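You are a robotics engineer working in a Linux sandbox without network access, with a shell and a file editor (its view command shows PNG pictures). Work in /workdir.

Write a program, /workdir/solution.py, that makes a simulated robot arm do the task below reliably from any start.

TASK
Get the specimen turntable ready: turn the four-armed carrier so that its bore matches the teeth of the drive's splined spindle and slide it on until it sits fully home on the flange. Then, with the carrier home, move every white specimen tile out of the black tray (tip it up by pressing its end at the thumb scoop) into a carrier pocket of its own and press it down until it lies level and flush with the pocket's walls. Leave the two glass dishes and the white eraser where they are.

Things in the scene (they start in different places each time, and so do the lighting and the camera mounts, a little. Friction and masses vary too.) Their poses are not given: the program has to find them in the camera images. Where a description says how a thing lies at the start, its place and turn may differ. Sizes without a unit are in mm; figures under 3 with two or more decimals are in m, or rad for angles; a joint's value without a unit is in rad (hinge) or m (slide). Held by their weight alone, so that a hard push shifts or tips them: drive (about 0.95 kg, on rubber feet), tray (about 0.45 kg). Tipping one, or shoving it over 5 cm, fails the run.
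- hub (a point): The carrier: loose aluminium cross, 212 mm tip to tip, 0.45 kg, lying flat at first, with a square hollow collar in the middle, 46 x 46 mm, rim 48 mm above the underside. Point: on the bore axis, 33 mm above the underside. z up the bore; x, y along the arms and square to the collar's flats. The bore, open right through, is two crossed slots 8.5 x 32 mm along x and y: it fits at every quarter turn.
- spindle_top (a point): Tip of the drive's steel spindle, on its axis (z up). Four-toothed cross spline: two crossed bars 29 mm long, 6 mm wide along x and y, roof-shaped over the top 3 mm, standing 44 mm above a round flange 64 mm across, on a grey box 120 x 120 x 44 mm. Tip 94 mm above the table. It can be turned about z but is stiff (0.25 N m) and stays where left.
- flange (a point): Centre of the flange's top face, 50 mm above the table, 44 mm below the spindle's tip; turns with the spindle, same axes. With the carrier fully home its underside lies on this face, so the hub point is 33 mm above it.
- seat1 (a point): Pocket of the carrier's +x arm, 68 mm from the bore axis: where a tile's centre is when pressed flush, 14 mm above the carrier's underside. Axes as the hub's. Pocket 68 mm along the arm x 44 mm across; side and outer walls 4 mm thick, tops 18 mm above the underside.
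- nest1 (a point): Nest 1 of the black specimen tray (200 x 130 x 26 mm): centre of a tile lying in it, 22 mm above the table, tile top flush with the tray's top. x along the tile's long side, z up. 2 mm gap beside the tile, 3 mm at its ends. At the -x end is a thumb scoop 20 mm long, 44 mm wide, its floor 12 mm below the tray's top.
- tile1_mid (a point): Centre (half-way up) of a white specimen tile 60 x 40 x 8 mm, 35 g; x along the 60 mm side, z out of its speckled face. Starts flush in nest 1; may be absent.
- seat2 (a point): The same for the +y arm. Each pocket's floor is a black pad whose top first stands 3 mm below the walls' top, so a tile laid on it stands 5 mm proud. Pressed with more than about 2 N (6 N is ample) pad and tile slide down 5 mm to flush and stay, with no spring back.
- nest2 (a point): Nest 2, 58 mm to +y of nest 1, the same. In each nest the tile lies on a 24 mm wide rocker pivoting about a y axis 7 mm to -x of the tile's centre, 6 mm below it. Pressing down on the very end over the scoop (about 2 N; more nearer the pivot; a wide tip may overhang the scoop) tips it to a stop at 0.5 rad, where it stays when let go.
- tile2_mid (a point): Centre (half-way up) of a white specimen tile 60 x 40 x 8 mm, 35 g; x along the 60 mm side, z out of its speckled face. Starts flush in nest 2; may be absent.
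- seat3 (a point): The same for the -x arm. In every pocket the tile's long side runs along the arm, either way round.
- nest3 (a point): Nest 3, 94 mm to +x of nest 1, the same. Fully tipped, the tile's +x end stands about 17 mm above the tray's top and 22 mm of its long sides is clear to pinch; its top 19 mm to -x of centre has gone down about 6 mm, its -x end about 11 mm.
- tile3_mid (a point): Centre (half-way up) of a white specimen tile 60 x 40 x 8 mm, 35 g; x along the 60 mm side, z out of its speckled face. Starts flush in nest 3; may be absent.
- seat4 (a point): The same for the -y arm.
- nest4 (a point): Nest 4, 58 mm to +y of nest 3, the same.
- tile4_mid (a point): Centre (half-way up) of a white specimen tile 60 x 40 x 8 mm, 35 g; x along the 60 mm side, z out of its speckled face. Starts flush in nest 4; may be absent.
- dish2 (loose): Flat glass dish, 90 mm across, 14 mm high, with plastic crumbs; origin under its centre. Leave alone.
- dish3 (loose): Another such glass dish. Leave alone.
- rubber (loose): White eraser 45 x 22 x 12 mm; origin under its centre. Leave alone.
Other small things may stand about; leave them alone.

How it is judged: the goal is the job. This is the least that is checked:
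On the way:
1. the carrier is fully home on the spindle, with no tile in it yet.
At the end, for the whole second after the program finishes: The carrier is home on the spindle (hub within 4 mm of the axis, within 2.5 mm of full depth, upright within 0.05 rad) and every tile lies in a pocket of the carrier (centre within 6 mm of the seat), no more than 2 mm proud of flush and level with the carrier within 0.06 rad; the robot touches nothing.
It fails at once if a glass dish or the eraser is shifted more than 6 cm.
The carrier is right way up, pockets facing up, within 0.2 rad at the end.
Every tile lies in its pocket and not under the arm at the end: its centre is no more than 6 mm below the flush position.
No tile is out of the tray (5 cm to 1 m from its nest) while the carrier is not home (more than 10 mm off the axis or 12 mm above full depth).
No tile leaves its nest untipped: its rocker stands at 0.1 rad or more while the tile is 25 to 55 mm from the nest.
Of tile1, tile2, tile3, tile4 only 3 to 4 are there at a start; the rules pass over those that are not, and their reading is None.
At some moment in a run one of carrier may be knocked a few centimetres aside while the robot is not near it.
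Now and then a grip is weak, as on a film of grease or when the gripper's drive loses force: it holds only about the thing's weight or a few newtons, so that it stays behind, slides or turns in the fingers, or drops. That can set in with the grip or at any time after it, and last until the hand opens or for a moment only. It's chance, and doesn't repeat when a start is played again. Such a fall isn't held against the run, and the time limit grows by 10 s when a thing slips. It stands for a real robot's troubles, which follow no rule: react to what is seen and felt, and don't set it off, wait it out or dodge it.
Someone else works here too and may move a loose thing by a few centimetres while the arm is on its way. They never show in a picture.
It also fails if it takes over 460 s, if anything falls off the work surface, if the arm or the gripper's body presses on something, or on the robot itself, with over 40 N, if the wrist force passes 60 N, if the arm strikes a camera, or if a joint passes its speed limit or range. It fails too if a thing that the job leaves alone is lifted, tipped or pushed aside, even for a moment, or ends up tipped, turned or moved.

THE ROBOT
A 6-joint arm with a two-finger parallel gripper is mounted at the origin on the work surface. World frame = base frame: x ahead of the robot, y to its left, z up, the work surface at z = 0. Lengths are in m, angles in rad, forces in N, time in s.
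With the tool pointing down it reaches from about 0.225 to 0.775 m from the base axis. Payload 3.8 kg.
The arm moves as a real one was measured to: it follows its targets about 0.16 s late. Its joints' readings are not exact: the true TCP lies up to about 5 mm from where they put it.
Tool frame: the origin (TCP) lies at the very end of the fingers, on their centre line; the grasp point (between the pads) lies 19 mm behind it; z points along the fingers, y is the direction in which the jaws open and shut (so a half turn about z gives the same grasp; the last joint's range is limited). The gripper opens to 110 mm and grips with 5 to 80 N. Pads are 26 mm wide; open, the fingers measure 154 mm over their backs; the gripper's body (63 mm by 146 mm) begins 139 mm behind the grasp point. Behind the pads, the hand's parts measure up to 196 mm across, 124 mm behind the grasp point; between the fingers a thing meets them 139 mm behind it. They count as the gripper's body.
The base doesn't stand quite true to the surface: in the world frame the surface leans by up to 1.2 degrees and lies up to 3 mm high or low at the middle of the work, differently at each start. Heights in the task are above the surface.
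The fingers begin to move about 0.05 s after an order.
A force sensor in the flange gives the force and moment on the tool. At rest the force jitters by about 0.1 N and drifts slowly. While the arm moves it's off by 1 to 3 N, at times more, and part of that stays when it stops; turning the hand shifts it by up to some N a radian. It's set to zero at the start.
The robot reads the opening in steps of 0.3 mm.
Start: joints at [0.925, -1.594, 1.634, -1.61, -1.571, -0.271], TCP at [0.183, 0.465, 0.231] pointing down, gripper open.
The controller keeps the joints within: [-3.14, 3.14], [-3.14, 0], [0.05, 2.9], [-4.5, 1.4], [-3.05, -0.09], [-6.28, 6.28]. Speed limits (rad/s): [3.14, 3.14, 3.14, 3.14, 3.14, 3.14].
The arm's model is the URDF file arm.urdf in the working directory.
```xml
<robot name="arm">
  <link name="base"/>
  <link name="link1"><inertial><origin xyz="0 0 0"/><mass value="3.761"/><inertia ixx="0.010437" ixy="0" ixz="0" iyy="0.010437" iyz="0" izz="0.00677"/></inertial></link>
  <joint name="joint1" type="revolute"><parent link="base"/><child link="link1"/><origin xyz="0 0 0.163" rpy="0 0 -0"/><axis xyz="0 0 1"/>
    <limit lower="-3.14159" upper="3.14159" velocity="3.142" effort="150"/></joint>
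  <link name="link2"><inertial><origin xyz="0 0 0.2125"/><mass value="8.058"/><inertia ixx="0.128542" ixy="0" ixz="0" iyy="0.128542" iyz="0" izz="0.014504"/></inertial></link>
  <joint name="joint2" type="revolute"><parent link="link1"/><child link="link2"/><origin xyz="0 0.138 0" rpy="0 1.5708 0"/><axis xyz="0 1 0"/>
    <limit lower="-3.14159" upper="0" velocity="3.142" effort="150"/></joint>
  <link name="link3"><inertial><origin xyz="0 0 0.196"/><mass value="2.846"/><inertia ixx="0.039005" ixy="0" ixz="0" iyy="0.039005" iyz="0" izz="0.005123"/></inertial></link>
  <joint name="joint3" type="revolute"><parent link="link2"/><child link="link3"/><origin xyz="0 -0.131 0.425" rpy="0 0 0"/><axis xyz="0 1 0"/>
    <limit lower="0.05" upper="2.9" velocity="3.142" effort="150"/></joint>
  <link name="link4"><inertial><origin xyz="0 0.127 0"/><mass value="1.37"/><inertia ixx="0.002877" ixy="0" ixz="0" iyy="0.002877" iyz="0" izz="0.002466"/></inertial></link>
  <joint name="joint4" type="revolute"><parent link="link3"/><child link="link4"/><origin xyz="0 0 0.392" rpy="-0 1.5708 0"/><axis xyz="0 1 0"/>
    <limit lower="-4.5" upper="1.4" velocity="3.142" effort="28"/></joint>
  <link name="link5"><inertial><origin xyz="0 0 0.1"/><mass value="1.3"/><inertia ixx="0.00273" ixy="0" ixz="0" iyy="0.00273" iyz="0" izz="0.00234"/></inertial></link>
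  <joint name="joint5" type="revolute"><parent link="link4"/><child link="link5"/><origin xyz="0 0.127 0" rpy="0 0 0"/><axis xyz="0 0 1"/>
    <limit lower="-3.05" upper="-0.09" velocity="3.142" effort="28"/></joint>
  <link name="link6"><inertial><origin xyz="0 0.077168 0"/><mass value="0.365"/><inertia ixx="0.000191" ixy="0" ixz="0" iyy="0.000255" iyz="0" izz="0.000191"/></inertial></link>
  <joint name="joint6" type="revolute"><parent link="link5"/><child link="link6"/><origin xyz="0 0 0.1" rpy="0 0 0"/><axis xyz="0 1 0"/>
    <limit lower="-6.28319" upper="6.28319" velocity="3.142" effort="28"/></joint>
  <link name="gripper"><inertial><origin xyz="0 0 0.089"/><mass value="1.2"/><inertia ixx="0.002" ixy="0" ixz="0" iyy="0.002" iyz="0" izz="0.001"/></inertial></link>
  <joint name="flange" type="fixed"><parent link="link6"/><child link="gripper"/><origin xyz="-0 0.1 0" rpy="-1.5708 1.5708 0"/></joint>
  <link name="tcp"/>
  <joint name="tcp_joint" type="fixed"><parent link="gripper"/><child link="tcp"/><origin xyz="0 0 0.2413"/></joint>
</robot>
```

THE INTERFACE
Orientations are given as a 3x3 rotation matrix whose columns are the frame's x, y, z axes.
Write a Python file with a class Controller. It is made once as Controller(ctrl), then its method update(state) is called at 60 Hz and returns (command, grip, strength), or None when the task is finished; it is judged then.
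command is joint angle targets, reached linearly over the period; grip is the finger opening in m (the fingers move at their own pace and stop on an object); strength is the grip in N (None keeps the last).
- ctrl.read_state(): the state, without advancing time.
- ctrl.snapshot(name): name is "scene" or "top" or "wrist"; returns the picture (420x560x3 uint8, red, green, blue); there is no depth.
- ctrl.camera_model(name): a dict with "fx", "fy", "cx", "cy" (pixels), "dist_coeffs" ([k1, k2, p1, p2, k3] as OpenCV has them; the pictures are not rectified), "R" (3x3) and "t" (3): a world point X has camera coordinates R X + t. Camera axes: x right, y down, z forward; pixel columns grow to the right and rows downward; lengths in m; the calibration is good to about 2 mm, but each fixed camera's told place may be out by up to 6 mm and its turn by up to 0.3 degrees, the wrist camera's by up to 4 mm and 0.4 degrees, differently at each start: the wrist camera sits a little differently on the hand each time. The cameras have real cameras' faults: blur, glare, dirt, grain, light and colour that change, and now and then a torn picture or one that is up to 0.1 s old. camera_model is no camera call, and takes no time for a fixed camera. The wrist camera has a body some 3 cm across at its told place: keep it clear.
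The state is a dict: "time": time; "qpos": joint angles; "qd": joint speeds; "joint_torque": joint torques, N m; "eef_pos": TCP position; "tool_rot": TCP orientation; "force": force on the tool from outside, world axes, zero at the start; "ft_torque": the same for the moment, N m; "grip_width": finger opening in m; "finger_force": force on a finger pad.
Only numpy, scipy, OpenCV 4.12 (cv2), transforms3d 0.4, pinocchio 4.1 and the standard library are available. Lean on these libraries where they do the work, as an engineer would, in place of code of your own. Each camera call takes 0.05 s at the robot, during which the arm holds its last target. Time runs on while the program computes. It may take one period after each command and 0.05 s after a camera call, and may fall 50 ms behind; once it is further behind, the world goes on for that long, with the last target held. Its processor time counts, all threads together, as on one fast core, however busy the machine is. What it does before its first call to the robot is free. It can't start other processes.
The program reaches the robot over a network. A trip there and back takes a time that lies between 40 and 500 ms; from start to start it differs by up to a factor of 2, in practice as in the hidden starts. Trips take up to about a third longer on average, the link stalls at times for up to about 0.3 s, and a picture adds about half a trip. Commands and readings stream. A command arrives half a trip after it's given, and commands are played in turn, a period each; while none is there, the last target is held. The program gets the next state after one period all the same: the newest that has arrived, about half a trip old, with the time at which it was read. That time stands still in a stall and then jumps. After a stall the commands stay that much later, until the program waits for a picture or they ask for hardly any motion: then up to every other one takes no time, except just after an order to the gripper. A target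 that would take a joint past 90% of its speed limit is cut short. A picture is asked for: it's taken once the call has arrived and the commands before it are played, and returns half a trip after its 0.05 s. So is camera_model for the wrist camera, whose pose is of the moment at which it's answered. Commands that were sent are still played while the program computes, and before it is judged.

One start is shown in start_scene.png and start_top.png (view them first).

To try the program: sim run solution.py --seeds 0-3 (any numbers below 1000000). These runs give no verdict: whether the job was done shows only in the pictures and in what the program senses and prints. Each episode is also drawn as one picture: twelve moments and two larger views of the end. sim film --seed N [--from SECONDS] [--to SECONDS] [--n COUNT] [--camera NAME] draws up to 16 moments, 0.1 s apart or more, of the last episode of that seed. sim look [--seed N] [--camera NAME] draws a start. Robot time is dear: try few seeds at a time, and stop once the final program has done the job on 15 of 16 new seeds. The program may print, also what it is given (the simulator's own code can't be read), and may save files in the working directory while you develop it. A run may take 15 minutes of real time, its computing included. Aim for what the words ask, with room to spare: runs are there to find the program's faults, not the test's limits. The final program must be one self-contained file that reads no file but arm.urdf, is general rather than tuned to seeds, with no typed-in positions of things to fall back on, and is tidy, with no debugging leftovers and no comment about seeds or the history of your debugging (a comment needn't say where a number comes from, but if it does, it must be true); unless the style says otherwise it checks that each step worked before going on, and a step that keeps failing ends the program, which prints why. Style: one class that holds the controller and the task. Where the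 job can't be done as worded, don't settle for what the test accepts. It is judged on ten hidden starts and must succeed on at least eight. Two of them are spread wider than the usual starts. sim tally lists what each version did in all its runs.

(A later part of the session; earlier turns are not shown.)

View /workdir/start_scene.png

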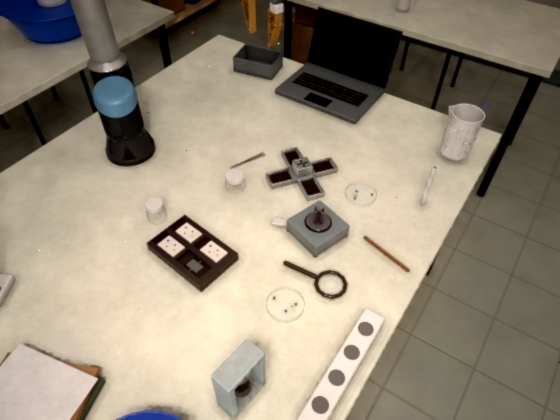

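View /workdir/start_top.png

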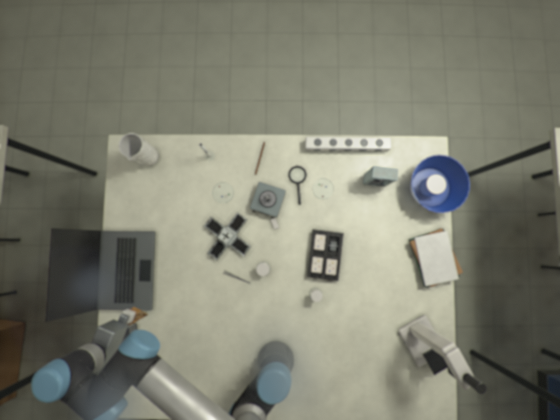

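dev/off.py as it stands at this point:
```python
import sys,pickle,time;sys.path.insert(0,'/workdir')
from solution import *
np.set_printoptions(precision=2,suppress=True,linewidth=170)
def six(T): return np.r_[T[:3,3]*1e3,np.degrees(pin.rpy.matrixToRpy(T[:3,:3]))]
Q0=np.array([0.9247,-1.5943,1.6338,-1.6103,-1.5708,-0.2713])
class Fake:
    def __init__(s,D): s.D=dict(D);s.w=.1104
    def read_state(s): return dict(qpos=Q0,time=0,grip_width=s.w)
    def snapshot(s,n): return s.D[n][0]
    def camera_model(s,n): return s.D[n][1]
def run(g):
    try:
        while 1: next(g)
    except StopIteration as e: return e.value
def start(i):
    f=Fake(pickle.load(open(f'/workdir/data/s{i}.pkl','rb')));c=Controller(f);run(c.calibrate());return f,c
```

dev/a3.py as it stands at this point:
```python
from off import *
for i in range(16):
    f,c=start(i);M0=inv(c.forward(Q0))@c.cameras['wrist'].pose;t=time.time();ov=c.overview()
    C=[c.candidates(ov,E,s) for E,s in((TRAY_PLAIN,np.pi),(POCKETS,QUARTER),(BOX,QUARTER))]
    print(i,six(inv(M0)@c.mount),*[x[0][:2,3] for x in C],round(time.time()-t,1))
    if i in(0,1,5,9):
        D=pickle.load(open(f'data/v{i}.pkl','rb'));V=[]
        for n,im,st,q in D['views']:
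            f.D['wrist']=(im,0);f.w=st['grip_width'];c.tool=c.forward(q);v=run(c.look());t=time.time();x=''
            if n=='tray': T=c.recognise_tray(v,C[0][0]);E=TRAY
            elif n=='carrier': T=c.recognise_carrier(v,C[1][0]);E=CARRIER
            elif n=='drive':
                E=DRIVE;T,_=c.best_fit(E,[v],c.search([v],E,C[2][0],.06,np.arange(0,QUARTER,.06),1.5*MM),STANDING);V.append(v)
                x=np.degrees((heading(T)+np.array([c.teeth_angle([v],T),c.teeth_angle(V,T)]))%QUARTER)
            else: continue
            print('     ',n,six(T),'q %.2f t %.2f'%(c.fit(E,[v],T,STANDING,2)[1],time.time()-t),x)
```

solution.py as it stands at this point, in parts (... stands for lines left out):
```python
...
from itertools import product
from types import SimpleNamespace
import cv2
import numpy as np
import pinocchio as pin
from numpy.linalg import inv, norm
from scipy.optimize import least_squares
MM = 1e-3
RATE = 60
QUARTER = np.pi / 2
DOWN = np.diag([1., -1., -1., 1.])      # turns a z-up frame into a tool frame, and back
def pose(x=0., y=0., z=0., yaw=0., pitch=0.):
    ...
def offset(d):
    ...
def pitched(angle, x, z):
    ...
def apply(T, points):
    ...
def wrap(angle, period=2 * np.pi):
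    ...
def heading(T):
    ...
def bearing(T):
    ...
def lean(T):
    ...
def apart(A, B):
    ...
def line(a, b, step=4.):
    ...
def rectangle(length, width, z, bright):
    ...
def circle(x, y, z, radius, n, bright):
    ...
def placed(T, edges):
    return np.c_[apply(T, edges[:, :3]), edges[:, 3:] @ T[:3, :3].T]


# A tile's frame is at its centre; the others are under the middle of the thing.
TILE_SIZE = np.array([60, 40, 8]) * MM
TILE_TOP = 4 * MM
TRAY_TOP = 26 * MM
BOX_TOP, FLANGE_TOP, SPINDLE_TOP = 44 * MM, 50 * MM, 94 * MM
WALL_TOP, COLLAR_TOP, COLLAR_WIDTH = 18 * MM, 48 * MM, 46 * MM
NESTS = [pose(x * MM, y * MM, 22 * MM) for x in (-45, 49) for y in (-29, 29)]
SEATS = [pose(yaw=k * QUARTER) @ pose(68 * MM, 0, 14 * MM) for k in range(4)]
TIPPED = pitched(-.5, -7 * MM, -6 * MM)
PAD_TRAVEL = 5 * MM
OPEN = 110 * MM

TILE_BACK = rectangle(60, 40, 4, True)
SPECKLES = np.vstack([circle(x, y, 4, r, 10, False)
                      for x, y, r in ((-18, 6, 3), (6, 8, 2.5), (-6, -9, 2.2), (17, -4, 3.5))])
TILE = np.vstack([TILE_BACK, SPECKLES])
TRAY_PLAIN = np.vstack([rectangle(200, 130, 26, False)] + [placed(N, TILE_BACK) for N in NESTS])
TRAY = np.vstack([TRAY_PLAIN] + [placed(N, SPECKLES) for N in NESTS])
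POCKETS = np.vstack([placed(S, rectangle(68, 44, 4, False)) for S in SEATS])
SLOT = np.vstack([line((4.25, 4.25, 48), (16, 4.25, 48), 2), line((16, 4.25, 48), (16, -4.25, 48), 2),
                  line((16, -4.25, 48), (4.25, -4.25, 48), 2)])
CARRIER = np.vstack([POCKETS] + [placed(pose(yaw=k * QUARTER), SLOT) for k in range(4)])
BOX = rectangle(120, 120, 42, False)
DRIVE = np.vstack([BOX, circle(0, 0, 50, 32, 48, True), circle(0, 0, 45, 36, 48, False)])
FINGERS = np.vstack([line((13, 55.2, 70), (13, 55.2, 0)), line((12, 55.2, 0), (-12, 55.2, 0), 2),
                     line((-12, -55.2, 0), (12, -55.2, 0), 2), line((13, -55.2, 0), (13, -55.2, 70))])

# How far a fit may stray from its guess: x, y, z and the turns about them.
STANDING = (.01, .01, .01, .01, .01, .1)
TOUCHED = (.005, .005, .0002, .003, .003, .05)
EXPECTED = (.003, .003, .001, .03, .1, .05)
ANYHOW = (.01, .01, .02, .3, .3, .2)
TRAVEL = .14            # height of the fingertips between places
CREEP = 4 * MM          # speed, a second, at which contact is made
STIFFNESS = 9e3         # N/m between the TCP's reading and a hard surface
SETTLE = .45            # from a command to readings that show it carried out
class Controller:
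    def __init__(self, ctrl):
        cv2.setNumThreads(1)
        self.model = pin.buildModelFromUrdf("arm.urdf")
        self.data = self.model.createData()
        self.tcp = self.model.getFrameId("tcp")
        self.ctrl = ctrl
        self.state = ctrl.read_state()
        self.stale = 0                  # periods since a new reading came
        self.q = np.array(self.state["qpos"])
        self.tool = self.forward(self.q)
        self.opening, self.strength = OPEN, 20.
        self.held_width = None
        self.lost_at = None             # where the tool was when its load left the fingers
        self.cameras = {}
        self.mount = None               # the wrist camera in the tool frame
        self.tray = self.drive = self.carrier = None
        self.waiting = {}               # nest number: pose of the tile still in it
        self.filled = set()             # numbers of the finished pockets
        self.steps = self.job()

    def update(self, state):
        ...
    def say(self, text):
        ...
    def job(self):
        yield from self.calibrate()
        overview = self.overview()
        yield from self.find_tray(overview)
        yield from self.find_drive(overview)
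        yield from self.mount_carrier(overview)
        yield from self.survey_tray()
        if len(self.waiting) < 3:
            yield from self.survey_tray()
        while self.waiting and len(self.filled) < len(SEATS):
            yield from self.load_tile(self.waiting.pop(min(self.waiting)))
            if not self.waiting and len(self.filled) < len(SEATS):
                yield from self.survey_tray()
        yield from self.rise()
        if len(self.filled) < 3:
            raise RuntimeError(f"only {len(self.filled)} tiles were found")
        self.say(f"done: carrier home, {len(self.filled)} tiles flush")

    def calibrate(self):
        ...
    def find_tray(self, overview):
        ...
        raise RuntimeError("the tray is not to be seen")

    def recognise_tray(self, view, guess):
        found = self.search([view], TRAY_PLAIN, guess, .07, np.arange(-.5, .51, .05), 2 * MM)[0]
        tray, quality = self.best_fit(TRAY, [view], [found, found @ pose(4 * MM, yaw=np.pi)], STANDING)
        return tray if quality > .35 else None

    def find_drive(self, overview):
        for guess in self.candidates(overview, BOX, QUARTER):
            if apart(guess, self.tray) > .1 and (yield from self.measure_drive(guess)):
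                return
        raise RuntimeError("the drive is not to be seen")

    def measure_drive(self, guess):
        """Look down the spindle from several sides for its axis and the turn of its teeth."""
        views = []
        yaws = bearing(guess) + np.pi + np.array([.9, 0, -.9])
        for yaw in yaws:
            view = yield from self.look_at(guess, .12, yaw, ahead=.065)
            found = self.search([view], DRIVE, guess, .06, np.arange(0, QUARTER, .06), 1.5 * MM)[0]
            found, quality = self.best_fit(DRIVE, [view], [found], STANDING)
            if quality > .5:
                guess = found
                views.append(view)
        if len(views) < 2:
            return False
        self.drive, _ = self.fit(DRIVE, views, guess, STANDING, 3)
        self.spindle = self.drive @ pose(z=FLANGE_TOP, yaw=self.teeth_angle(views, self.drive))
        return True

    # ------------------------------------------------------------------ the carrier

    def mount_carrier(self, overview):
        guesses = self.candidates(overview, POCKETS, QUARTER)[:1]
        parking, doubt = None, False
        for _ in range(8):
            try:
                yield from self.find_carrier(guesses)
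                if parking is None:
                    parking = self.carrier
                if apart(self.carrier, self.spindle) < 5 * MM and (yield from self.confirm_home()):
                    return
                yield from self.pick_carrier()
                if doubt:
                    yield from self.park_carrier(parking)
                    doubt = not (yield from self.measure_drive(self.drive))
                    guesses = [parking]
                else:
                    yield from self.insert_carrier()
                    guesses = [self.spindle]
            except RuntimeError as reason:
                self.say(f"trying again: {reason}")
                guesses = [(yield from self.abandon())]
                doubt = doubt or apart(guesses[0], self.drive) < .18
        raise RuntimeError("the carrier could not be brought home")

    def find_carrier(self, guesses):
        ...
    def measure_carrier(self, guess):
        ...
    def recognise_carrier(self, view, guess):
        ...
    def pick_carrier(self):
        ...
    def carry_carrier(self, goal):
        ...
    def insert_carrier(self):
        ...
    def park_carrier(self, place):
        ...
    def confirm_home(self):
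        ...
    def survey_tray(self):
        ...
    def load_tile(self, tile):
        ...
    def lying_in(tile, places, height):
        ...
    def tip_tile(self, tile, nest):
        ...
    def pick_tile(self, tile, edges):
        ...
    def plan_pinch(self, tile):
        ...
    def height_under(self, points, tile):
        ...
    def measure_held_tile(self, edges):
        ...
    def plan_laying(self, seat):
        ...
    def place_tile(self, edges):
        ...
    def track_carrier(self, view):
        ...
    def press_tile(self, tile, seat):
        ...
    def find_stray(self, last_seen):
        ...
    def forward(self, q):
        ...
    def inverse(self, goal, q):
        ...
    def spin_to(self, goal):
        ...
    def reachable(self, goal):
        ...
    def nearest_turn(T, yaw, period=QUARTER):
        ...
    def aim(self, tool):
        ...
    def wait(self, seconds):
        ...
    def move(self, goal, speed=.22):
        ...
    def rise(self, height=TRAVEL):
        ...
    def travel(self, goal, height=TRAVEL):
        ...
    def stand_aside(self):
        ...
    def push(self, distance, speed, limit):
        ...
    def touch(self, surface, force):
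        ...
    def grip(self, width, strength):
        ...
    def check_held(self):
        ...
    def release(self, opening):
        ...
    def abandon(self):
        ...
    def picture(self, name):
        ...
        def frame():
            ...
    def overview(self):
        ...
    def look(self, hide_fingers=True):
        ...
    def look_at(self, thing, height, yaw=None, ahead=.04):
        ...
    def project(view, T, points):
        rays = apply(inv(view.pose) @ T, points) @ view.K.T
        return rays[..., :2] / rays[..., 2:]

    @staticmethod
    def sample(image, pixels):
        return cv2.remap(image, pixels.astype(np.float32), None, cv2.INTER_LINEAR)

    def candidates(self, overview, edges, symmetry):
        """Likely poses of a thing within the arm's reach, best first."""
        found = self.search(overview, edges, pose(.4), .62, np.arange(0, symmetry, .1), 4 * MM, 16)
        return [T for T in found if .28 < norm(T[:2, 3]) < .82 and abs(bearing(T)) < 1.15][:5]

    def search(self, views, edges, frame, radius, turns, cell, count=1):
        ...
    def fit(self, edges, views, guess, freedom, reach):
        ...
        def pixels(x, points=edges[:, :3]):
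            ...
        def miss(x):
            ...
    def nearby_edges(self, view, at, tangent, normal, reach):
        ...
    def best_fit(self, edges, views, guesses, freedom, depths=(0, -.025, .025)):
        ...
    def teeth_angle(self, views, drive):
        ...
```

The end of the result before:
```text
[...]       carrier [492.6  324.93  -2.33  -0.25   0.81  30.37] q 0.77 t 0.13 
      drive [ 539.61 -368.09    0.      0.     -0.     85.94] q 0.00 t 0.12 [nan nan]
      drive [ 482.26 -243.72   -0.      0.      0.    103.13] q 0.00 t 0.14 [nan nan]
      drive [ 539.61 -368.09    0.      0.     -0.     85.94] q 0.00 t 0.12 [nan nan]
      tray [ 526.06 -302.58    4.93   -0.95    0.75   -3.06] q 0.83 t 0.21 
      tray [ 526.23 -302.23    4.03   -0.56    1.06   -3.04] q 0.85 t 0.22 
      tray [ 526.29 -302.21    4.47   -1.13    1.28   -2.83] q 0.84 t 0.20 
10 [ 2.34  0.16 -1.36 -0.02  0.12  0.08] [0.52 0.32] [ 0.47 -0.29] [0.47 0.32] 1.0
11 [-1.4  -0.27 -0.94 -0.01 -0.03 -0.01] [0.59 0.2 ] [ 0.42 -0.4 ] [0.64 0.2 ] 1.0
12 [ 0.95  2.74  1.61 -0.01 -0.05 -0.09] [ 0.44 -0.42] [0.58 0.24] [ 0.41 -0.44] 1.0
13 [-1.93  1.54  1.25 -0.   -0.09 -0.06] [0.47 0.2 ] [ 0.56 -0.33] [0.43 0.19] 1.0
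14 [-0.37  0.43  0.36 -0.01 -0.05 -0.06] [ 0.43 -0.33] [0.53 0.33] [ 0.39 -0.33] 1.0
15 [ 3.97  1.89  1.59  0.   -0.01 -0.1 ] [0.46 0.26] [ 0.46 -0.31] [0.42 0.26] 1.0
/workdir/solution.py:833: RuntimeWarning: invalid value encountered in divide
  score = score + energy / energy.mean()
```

```bash
cd /workdir; cat > dev/ed.py <<'E'
def edit(*pairs,f='/workdir/solution.py'):
    s=open(f).read()
    for a,b in zip(pairs[::2],pairs[1::2]):
        assert s.count(a)==1,(s.count(a),a); s=s.replace(a,b)
    open(f,'w').write(s)
def method(name,text,f='/workdir/solution.py'):
    import re
    s=open(f).read();m=re.search(r'    def %s\(.*?\n(?=\n    (def |@|# ---)|\Z)'%name,s,re.S);open(f,'w').write(s[:m.start()]+text.lstrip('\n')+s[m.end():])
E
cd dev; python3 - <<'E'
from ed import *
edit('''line((13, 55.2, 70), (13, 55.2, 0))''','''line((12.3, 55.2, 70), (12.3, 55.2, 0))''',
'line((13, -55.2, 0), (13, -55.2, 70))','line((12.3, -55.2, 0), (12.3, -55.2, 70))',
'''        return [T for T in found if .28 < norm(T[:2, 3]) < .82 and abs(bearing(T)) < 1.15][:5]''',
'''        return [T for T in found if .28 < norm(T[:2, 3]) < .82 and abs(bearing(T)) < 1.15
                and (away_from is None or apart(T, away_from) > .115)][:6]''',
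'4 * MM, 16)','4 * MM, 30)',
'edges, symmetry):','edges, symmetry, away_from=None):',
'''self.candidates(overview, BOX, QUARTER):
            if apart(guess, self.tray) > .1 and (yield''','''self.candidates(overview, DRIVE, QUARTER, self.tray):
            if (yield''')
edit("C=[c.candidates(ov,E,s) for E,s in((TRAY_PLAIN,np.pi),(POCKETS,QUARTER),(BOX,QUARTER))]","C=[c.candidates(ov,E,s) for E,s in((TRAY_PLAIN,np.pi),(POCKETS,QUARTER))];C+=[c.candidates(ov,E,QUARTER,C[0][0]) for E in (DRIVE,BOX)]",f='a3.py')
E
cd ..; python3 dev/a3.py
```

```text
0 [-1.37 -0.41 -0.2   0.01  0.08  0.09] [0.52 0.38] [ 0.54 -0.16] [0.57 0.01] [0.57 0.02] 1.2
      tray [515.89 376.85  10.74   0.27   0.33   3.  ] q 0.88 t 0.22 
      tray [516.09 378.4   10.56   0.88  -0.17   2.98] q 0.91 t 0.20 
      tray [517.13 378.01  10.28   0.9   -0.29   3.07] q 0.91 t 0.19 
      drive [560.58  47.39   4.23  -0.11  -0.37 107.43] q 0.50 t 0.14 [11.38 11.38]
      drive [559.32  47.33   2.84  -0.22  -0.61  68.03] q 0.87 t 0.14 [11.48 10.15]
      drive [559.54  45.24   3.69  -0.01   0.09 142.12] q 0.51 t 0.15 [10.49 10.03]
      carrier [ 551.12 -163.43    2.05    0.42   -0.3    30.8 ] q 0.85 t 0.13 
      carrier [ 551.02 -162.04    2.04    0.29   -0.42   30.78] q 0.72 t 0.13 
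      carrier [ 552.36 -161.92    1.29   -0.01   -0.25   30.82] q 0.85 t 0.13 
1 [ 2.4  -0.48 -0.07  0.01  0.08  0.06] [ 0.55 -0.2 ] [0.5 0.2] [0.61 0.01] [0.61 0.02] 1.1
      carrier [502.11 205.54   1.14   0.63   0.13  80.85] q 0.89 t 0.12 
      carrier [502.07 206.16   1.1    0.58  -0.05  80.77] q 0.88 t 0.13 
      carrier [502.23 206.14   0.89   0.66  -0.06  80.82] q 0.84 t 0.12 
      drive [617.46   7.13  -2.13   0.3    0.35 110.95] q 0.95 t 0.14 [0.37 0.37]
      drive [616.95   7.19  -2.5    0.1    0.03 110.92] q 0.93 t 0.14 [2.42 1.37]
      drive [617.24   6.57  -2.14   0.06  -0.01 110.98] q 0.92 t 0.14 [1.45 1.12]
      tray [ 560.08 -206.6     2.      0.4     0.33   31.42] q 0.73 t 0.18 
      tray [ 560.45 -206.28    2.13    0.35    0.47   31.38] q 0.73 t 0.18 
      tray [ 560.64 -206.41    1.87    0.25    0.22   31.36] q 0.72 t 0.18 
2 [-0.49 -1.67 -0.65  0.01 -0.05 -0.06] [ 0.55 -0.28] [0.56 0.31] [0.78 0.  ] [0.57 0.3 ] 1.1
3 [-0.05  0.75  0.92  0.01  0.02  0.03] [0.52 0.3 ] [ 0.46 -0.22] [ 0.52 -0.04] [ 0.52 -0.03] 1.1
4 [-0.58  3.   -0.58 -0.03  0.08  0.1 ] [0.51 0.29] [ 0.55 -0.25] [0.61 0.03] [0.62 0.05] 1.1
5 [-1.01  4.23 -0.53 -0.04  0.02  0.03] [0.46 0.17] [ 0.5  -0.24] [ 0.5  -0.24] [0.7  0.11] 1.1
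      tray [455.43 178.48   3.42   0.31   0.36 -29.63] q 0.78 t 0.18 
      tray [455.43 178.53   3.04   0.32   0.09 -29.63] q 0.82 t 0.18 
      tray [455.15 178.83   2.8    0.88   0.5  -29.67] q 0.75 t 0.17 
      drive [ 534.18 -321.66    0.      0.     -0.     68.75] q 0.00 t 0.11 [nan nan]
      drive [ 534.18 -321.66    0.      0.     -0.     68.75] q 0.00 t 0.11 [nan nan]
      drive [ 534.18 -321.66    0.      0.     -0.     68.75] q 0.00 t 0.11 [nan nan]
      carrier [ 544.44 -250.43   -5.13   -0.71   -0.53  110.53] q 0.97 t 0.12 
      carrier [ 543.85 -250.55   -4.9    -0.31   -0.76  110.57] q 0.93 t 0.12 
      carrier [ 544.07 -249.86   -4.55   -0.5    -0.59  110.58] q 0.87 t 0.12 
6 [-1.5   0.8   1.14  0.01  0.03  0.05] [ 0.42 -0.26] [0.5  0.24] [0.68 0.07] [0.5  0.22] 1.1
7 [ 0.99  0.76  0.67 -0.   -0.01 -0.01] [ 0.58 -0.29] [0.46 0.36] [0.48 0.13] [0.48 0.13] 1.0
8 [ 1.32  0.51  0.63  0.02 -0.03 -0.07] [0.41 0.25] [ 0.5  -0.38] [ 0.51 -0.01] [0.52 0.  ] 1.0
9 [-1.8   1.25  0.65  0.01  0.02  0.03] [ 0.53 -0.3 ] [0.51 0.34] [0.56 0.  ] [0.56 0.  ] 1.0
      carrier [492.96 325.12  -0.99   0.32   0.34  30.38] q 0.89 t 0.12 
      carrier [493.41 324.81  -1.55  -0.02   0.11  30.33] q 0.84 t 0.11 
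      carrier [492.5  324.26  -2.38  -0.26   0.82  30.37] q 0.76 t 0.11 
      drive [545.96  26.37  -2.21  -0.45   0.37  12.95] q 0.98 t 0.13 [35.09 35.09]
      drive [546.69  26.75  -1.85  -0.05  -0.04  12.87] q 0.88 t 0.13 [34.47 34.84]
      drive [546.24  26.92  -1.36  -0.04   0.21  12.95] q 0.93 t 0.14 [35.84 35.29]
      tray [ 525.98 -301.92    4.88   -0.96    0.74   -3.06] q 0.83 t 0.17 
      tray [ 526.92 -302.25    3.97   -0.56    1.05   -3.04] q 0.85 t 0.17 
      tray [ 526.19 -302.88    4.42   -1.13    1.29   -2.83] q 0.84 t 0.17 
10 [ 2.34 -0.49 -1.43 -0.01  0.12  0.08] [0.52 0.32] [ 0.47 -0.29] [ 0.47 -0.3 ] [ 0.61 -0.08] 1.0
11 [-1.4  -0.92 -1.02 -0.01 -0.03 -0.01] [0.59 0.2 ] [ 0.42 -0.4 ] [ 0.42 -0.4 ] [ 0.49 -0.4 ] 1.0
12 [ 0.94  2.09  1.51 -0.   -0.05 -0.09] [ 0.44 -0.42] [0.58 0.24] [ 0.6  -0.07] [ 0.61 -0.06] 1.0
13 [-1.93  0.92  1.17  0.   -0.09 -0.06] [0.47 0.2 ] [ 0.56 -0.33] [ 0.57 -0.33] [ 0.57 -0.33] 1.0
14 [-0.38 -0.22  0.25 -0.   -0.04 -0.06] [ 0.43 -0.33] [0.53 0.33] [ 0.59 -0.01] [ 0.58 -0.01] 1.0
15 [ 3.97  1.24  1.5   0.01 -0.01 -0.1 ] [0.46 0.26] [ 0.46 -0.31] [ 0.46 -0.31] [ 0.64 -0.1 ] 1.0
/workdir/solution.py:834: RuntimeWarning: invalid value encountered in divide
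  score = score + energy / energy.mean()
```

```bash
cd /workdir; cat > dev/a4.py <<'E'
from off import *
px=[(202,114),(655,95),(1062,117),(1541,139),(199,362),(603,324),(1072,327),(1486,404),(222,657),(650,638),(1126,623),(1517,666),(246,883),(615,853),(1106,883),(1575,856)]
R2=np.vstack([circle(0,0,50,29,40,True),circle(0,0,45,39,40,False)])
for i in range(16):
    f,c=start(i);ov=c.overview();tr=pose(.85-.0025*(px[i][1]%260),.55-.0025*(px[i][0]%440))
    C=[c.candidates(ov,E,s)[0] for E,s in((TRAY_PLAIN,np.pi),(POCKETS,QUARTER))];o=[]
    for V in(ov,ov[:1],ov[1:]):
      for E in(BOX,DRIVE,np.vstack([BOX,R2])):
        F=[T for T in c.search(V,E,pose(.4),.62,np.arange(0,QUARTER,.1),4*MM,30) if .28 < norm(T[:2, 3]) < .82 and abs(bearing(T)) < 1.15 and min(apart(T,x) for x in C)>.115]
        d=[apart(T,tr) for T in F];k=[j for j in range(len(d)) if d[j]<.05];o.append('%d:%2d'%(k[0],d[k[0]]*1e3) if k else ' -- ')
    print(i,*o)
E
python3 dev/a4.py
```

```text
0 0:29 0:33 0:47 0:31 1:34 2: 1 0:34  --   -- 
1 0: 3 0: 0 0: 5 0: 4 0: 0 0: 0 0:44 0:11 0: 9
2 0:23 1:35 2:10 0:11 0: 7 0: 5 1:23 2:38 2:46
3 0:33 0:37 0: 2 0:14 1:11 1: 2 0:36 1:39 2: 2
4 0:21 0:29 0:29 0:21 0: 3 0: 3 0:29 1:49 1:46
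5 0:35 0: 6 0: 6 0:23 0: 6 0: 6 7:25 4:27 3:31
6 0:28 0: 3 0: 3 0: 6 0: 6 0: 6 0:32 2: 3 2: 3
7 0:12 0: 9 0: 3 0:14 1: 9 1: 3 2:31 5:30 6:42
8 0:15 0: 5 0: 5 0:15 0: 1 0: 4 0:44 6:36 1:11
9 0:21 0:22 5: 4 0:13 0: 5 0: 3  --  1:48 8:32
10 0:21 0: 3 0: 1 0: 5 0: 5 0: 5 3:29 4:24 3:33
11 0:33 0: 7 0: 7 0:15 0:19 1: 1 0:48 1:48 4: 7
12 0:20 0: 4 0: 3 0:13 0:10 0: 1 0:31 0:36 0:47
13 0:40 0: 8 0: 5 0:14 0: 9 1: 5  --   --   -- 
14 0:11 0: 5 0: 3 0: 9 1: 5 2: 4 0:26 0: 7 0: 3
15 0:18 0: 4 0: 4 0:14 0:12 1: 8 0:18 1:22 1: 0
```

```bash
cd /workdir/dev; python3 - <<'E'
from ed import *
edit('(away_from is None or apart(T, away_from) > .115)','all(apart(T, other) > .115 for other in others)',
'away_from=None','others=()',
'''    def find_drive(self, overview):
        for guess in self.candidates(overview, DRIVE, QUARTER, self.tray):''','''    def find_drive(self, overview, others):
        for guess in self.candidates(overview, BOX, QUARTER, others):''',
'''        yield from self.find_tray(overview)
        yield from self.find_drive(overview)
        yield from self.mount_carrier(overview)
''','''        carrier = self.candidates(overview, POCKETS, QUARTER)[:1]
        yield from self.find_tray(overview)
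        yield from self.find_drive(overview, [self.tray] + carrier)
        yield from self.mount_carrier(carrier)
''','''    def mount_carrier(self, overview):
        guesses = self.candidates(overview, POCKETS, QUARTER)[:1]
''','''    def mount_carrier(self, guesses):
''',
'DRIVE = np.vstack([BOX, circle(0, 0, 50, 32, 48, True), circle(0, 0, 45, 36, 48, False)])',
'RING = np.vstack([circle(0, 0, 50, 32, 48, True), circle(0, 0, 45, 36, 48, False)])\nDRIVE = np.vstack([BOX, RING])',
'self.tray = self.drive = self.carrier = None','self.grasp = None               # the held thing in the tool frame\n        self.tray = self.drive = self.spindle = self.carrier = None')
method('measure_drive','''
    def measure_drive(self, guess):
        """Look down the spindle from three sides for its axis and the turn of its teeth."""
        views, tools, places = [], [], []
        yaws = bearing(guess) + np.pi + np.array([1.4, 0, -1.4])
        for _ in range(6):
            view = yield from self.look_at(guess, .12, yaws[len(views)], ahead=.06)
            found = self.search([view], DRIVE, guess, .08, np.arange(0, QUARTER, .06), 1.5 * MM)
            found, _ = self.best_fit(DRIVE, [view], found, STANDING)
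            if self.fit(RING, [view], found, TOUCHED, 2)[1] < .6:
                continue
            if apart(found, guess) < .02:
                views.append(view)
                tools.append(self.tool)
                places.append(apply(found, np.array([0, 0, FLANGE_TOP]))[:2])
            guess = found
            if len(views) == 3:
                break
        else:
            return False
        # Where the three views disagree, the camera is off its supposed place on the hand.
        rows = [np.c_[np.eye(2), -tool[:2, :2]] for tool in tools] + [.5 * np.eye(4)[2:]]
        correction = pose(*np.linalg.lstsq(np.vstack(rows), np.r_[np.ravel(places), 0, 0])[0][2:])
        self.mount = correction @ self.mount
        for view, tool in zip(views, tools):
            view.pose = tool @ self.mount
        self.drive, _ = self.fit(DRIVE, views, guess, STANDING, 3)
        self.spindle = self.drive @ pose(z=FLANGE_TOP, yaw=self.teeth_angle(views, self.drive))
        return True
''')
E
cat > wrap.py <<'E'

import pickle,sys
np.set_printoptions(precision=1,suppress=True,linewidth=170)
def six(T): return np.r_[T[:3,3]*1e3,np.degrees(pin.rpy.matrixToRpy(T[:3,:3]))]
Real=Controller
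class Controller(Real):
    def __init__(s,c):
        super().__init__(c);s.V=[];s.L=[];s.txt=[];s.id='%05d'%(abs(c.camera_model('top')['t'].sum())*1e7%1e5);print('ID',s.id)
    def note(s,*a): s.txt.append('%6.1f '%s.state['time']+' '.join(map(str,a)))
    def say(s,t): super().say(t);s.note('SAY',t)
    def update(s,st):
        try: r=super().update(st)
        except Exception:
            import traceback;print(traceback.format_exc());r=None
        s.L.append(np.r_[st['time'],st['eef_pos']*1e3,st['force'],s.tool[:3,3]*1e3,st['grip_width']*1e3,st['finger_force']])
        if r is None or len(s.L)%1800==0: pickle.dump(dict(V=s.V,L=np.array(s.L) if r is None else None,txt=s.txt,S={k:getattr(s,k) for k in 'tray drive spindle carrier mount cameras waiting filled'.split()}),open('data/r%s.pkl'%s.id,'wb'))
        return s.fault(r) if r else r
    def fault(s,r): return r
    def picture(s,n):
        v=super().picture(n);v.t=s.state['time'];v.fits=[];v.name=n;v.tool=s.tool;s.V.append(v);return v
    def fit(s,E,V,g,fr,r):
        T,q=super().fit(E,V,g,fr,r);n=[k for k,x in globals().items() if x is E];n=n[0] if n else '?';V[-1].fits.append((n,T,q))
        c=sys._getframe(1).f_code.co_name
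        if c not in('best_fit','recognise_stray'): s.note('fit',c,n,six(T),'d',six(inv(g)@T),'q%.2f'%q)
        return T,q
    def best_fit(s,E,V,G,*a,**k):
        T,q=super().best_fit(E,V,G,*a,**k);s.note('best',sys._getframe(1).f_code.co_name,six(T),'d',six(inv(G[0])@T),'q%.2f'%q);return T,q
    def push(s,d,v,l):
        i=len(s.L);z=s.tool[2,3];r=yield from super().push(d,v,l);L=np.array(s.L[i+26:]);F=L[:,4:7]-L[0,4:7]
        s.note('push from %.1f by %.1f ->'%(z*1e3,d*1e3),r and round(r*1e3,1),'maxF',abs(F).max(0),'end',F[-1]);return r
    def grip(s,w,f):
        yield from super().grip(w,f);s.note('grip',s.state['grip_width'],s.state['finger_force'])
    def job(s):
        yield from super().job()
        yield from s.look_at(s.carrier,.15)
E
cat > go.sh <<'E'
#!/bin/bash
# usage: go.sh seeds [fault file]
cd /workdir; cat solution.py dev/wrap.py $2 > dev/traced.py; sim run dev/traced.py --seeds $1 > log.txt
awk '/^seed [0-9]+:/{s=$2+0} /^ +ID /{system("mv data/r"$2".pkl data/run"s".pkl")}' log.txt; grep -v -E "drawn|printed:|ID " log.txt | sed 's/(forces smoothed.*limit)//'
E
chmod +x go.sh; cat > show.py <<'E'
from off import *
import solution
D=pickle.load(open(f'/workdir/data/run{sys.argv[1]}.pkl','rb'));a,b=(map(float,sys.argv[2:4]) if len(sys.argv)>2 else (0,999))
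print('\n'.join(t for t in D['txt'] if a<=float(t[:6])<=b));I=[]
for v in D['V']:
    if not a<=v.t<=b: continue
    im=cv2.cvtColor((np.clip(v.grey/1.2,0,1)**.7*255).astype('u1'),cv2.COLOR_GRAY2BGR);B={}
    for n,T,q in v.fits:
        if n!='?' and q>B.get(n,(0,-1))[1]: B[n]=T,q
    for n,(T,q) in B.items():
        for u in Controller.project(v,T,getattr(solution,n)[:,:3]): cv2.circle(im,tuple(np.clip(u*16,-1e5,1e5).astype(int)),10,(0,0,255),-1,cv2.LINE_AA,4)
    cv2.putText(im,'%.1f '%v.t+' '.join('%s %.2f'%(n,q) for n,(T,q) in B.items()),(65,20),0,.5,(255,0,0),2);I.append(im[:360,60:510])
I=I[:16]
while len(I)%4:I.append(I[0]*0)
cv2.imwrite('/workdir/m.jpg',np.vstack([np.hstack(I[i:i+4]) for i in range(0,len(I),4)]))
E
time ./go.sh 9; python3 show.py 9 0 120
```

```text
seed 9: ran (218.11 s, 2.39 s of it while the program computed)
  peaks : {'wrist_N': 21.5, 'joint_speed': 0.72}; upsets: ['carrier was moved 22 mm at 24.4 s', 'carrier knocked at 59.9 s']
      57.7 s  carrier home (+2.2 mm from the flange's height as seen)
      64.6 s  tiles in nests [1, 2, 3, 4]
     105.8 s  tile in pocket 4, -2.2 mm from flush by touch
     140.3 s  tile in pocket 3, -0.5 mm from flush by touch
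     176.9 s  tile in pocket 1, -1.3 mm from flush by touch
     213.4 s  tile in pocket 2, -0.7 mm from flush by touch
     214.0 s  done: carrier home, 4 tiles flush
1 run
   0.6 fit calibrate ? [193.  539.5 451.5 167.7   0.1 -21.5] d [ 1.9 -1.2 -0.  -0.  -0.  -0. ] q1.00
   8.9 best recognise_tray [ 527.4 -302.8    4.9   -0.9    1.    -3. ] d [  2.4  -1.2   4.9  -0.9   1.  179.4] q0.85
  12.7 best measure_drive [546.5  27.4  -0.7   0.    0.1 103. ] d [ 0.1 -0.4 -0.7  0.   0.1  2.2] q0.95
  12.7 fit measure_drive RING [546.5  27.4  -0.6   0.    0.1 103. ] d [ 0.  -0.   0.1  0.  -0.   0. ] q1.00
  15.0 best measure_drive [546.5  27.2  -0.7   0.2   0.2 103. ] d [-0.2  0.1 -0.   0.2  0.1 -0.1] q0.94
  15.0 fit measure_drive RING [546.5  27.1  -0.7   0.2   0.2 103. ] d [-0.  -0.   0.1 -0.   0.   0. ] q1.00
  18.1 best measure_drive [547.2  26.8  -0.8   0.    0.  102.9] d [-0.5 -0.6 -0.1 -0.2 -0.2 -0. ] q0.96
  18.1 fit measure_drive RING [547.2  26.7  -0.8   0.    0.  102.9] d [-0.1  0.   0.1  0.   0.   0. ] q1.00
  21.2 best measure_drive [546.3  26.2  -1.3   0.1   0.1 103. ] d [-0.4 -0.5 -0.5  0.1  0.1  0. ] q0.96
  21.2 fit measure_drive RING [546.3  26.2  -1.2   0.1   0.1 103. ] d [-0.   0.   0.1  0.   0.   0. ] q1.00
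  21.2 fit measure_drive DRIVE [546.4  26.8  -1.    0.1   0.1 103. ] d [ 0.5 -0.2  0.3  0.  -0.  -0. ] q0.95
  24.9 best recognise_carrier [493.4 325.5  -0.8   0.1   0.2  30.4] d [ 2.7 -1.8 -0.8  0.1  0.2  1.7] q0.91
  27.9 best recognise_carrier [ 493.3  324.8    0.1   -0.     0.1 -149.6] d [0.4 0.5 0.9 0.1 0.3 0. ] q0.72
  32.4 push from 53.1 by 28.0 -> None maxF [1.3 1.1 1.3] end [0.4 0.2 0.1]
  33.7 grip 0.043921 50.00241180315733
  36.7 best carry_carrier [ 546.1   26.9  118.8   -0.    -0.5 -144.8] d [ 0.4 -0.3 -0.2 -0.1 -0.4 -0.2] q0.73
  43.0 push from 122.2 by 13.0 -> None maxF [0.9 0.7 1.5] end [ 0.7 -0.   0.7]
  46.5 push from 109.2 by 31.0 -> None maxF [0.8 0.9 0.9] end [-0.7  0.1 -0.3]
  48.2 push from 78.2 by 10.0 -> 77.7 maxF [ 3.6  1.4 23.9] end [-3.4  1.1 23.9]
  51.4 best recognise_carrier [546.9  27.5  51.1   0.3   0.2 125.6] d [ 0.3 -0.7  2.1  0.2  0.2  0.2] q0.86
  57.2 push from 106.1 by 15.0 -> 99.2 maxF [ 3.1  0.7 13.7] end [-3.1  0.3 13.7]
  57.7 SAY carrier home (+2.2 mm from the flange's height as seen)
  61.4 best recognise_tray [ 526.  -302.5    4.7   -1.2    1.3   -3. ] d [ 0.5  0.2 -0.2 -0.4  0.4 -0. ] q0.90
  64.6 fit survey_tray TRAY [ 526.2 -302.6    4.6   -1.3    1.5   -2.9] d [ 0.2 -0.1 -0.1 -0.1  0.1  0.1] q0.84
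  64.6 fit survey_tray TILE [ 480.4 -328.5   26.5   -0.9    0.5   -3. ] d [ 0.1  0.3 -2.   0.5 -0.9 -0.1] q1.00
  64.6 fit survey_tray TILE [ 482.2 -270.4   25.7   -1.4    0.4   -2.9] d [-1.1  0.4 -1.4 -0.1 -1.  -0.1] q1.00
  64.6 fit survey_tray TILE [ 574.7 -333.4   25.2   -0.9    0.1   -2.7] d [ 0.5  0.2 -0.9  0.4 -1.4  0.2] q0.99
  64.6 fit survey_tray TILE [ 577.4 -275.7   24.2   -1.1    0.2   -3.7] d [ 0.2 -0.1 -0.4  0.2 -1.3 -0.8] q1.00
  64.6 SAY tiles in nests [1, 2, 3, 4]
  70.4 push from 37.8 by 15.0 -> 30.2 maxF [ 3.4  2.5 13.6] end [-2.8  2.3 13.6]
  76.5 push from 35.7 by 13.0 -> None maxF [2.6 1.  3.7] end [-2.  -0.5  2.8]
  79.6 fit pick_tile TILE [ 475.  -329.1   29.1   -1.5  -26.3   -2.7] d [-2.3 -0.9 -0.7 -0.3  0.9 -0.3] q0.98
  83.8 push from 46.9 by 9.0 -> None maxF [1.2 0.9 0.7] end [ 0.7 -0.4  0.3]
  84.6 grip 0.037083 24.99969002790749
  85.8 fit measure_held_tile TILE [ 475.  -329.2   59.    -1.4  -28.4   -3. ] d [-0.1 -0.1 -0.1  0.  -2.1 -0.3] q0.91
  90.5 fit measure_held_tile TILE [602.3  67.  121.   -0.2  -2.9  35.5] d [ 0.1 -0.1  0.  -0.  -1.1 -0.1] q0.88
  90.5 fit track_carrier CARRIER [545.   25.5  51.2   0.4   0.1 125.3] d [-0.5  2.7 -0.1  0.1 -0.1 -0.3] q0.80
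  93.0 fit measure_held_tile TILE [600.4  64.7  79.4  -0.   -2.3  35.3] d [-0.   0.   0.1  0.   0.5  0.1] q0.92
  93.0 fit track_carrier CARRIER [545.1  25.2  51.1   0.4  -0.  125.2] d [-0.3  0.1 -0.   0.  -0.1 -0. ] q0.81
  96.7 push from 73.9 by 5.0 -> None maxF [0.8 1.  1.3] end [-0.4  0.1  0.6]
  98.3 fit track_carrier CARRIER [544.9  25.5  51.1   0.4  -0.1 125.3] d [ 0.4  0.  -0.   0.  -0.1  0.1] q0.82
  98.3 best place_tile [600.5  64.7  69.1  -0.8   0.6  35.3] d [-0.2  0.3 -0.6 -0.8  0.2  0.1] q1.00
 105.3 push from 78.6 by 15.0 -> 66.4 maxF [ 2.2  1.7 12.3] end [ 0.1  1.5 12.1]
 105.8 SAY tile in pocket 4, -2.2 mm from flush by touch
 112.3 push from 34.4 by 13.0 -> None maxF [2.1 0.7 3.1] end [-2.1 -0.   2.7]
 115.4 fit pick_tile TILE [ 478.4 -271.1   28.3   -1.3  -26.5   -2.8] d [-0.5 -0.9 -0.4 -0.1  0.7 -0.5] q0.97
 119.5 push from 46.2 by 9.0 -> None maxF [0.8 0.9 0.8] end [ 0.5 -0.   0.5]

real	3m46.343s
user	0m0.041s
sys	0m0.007s
```

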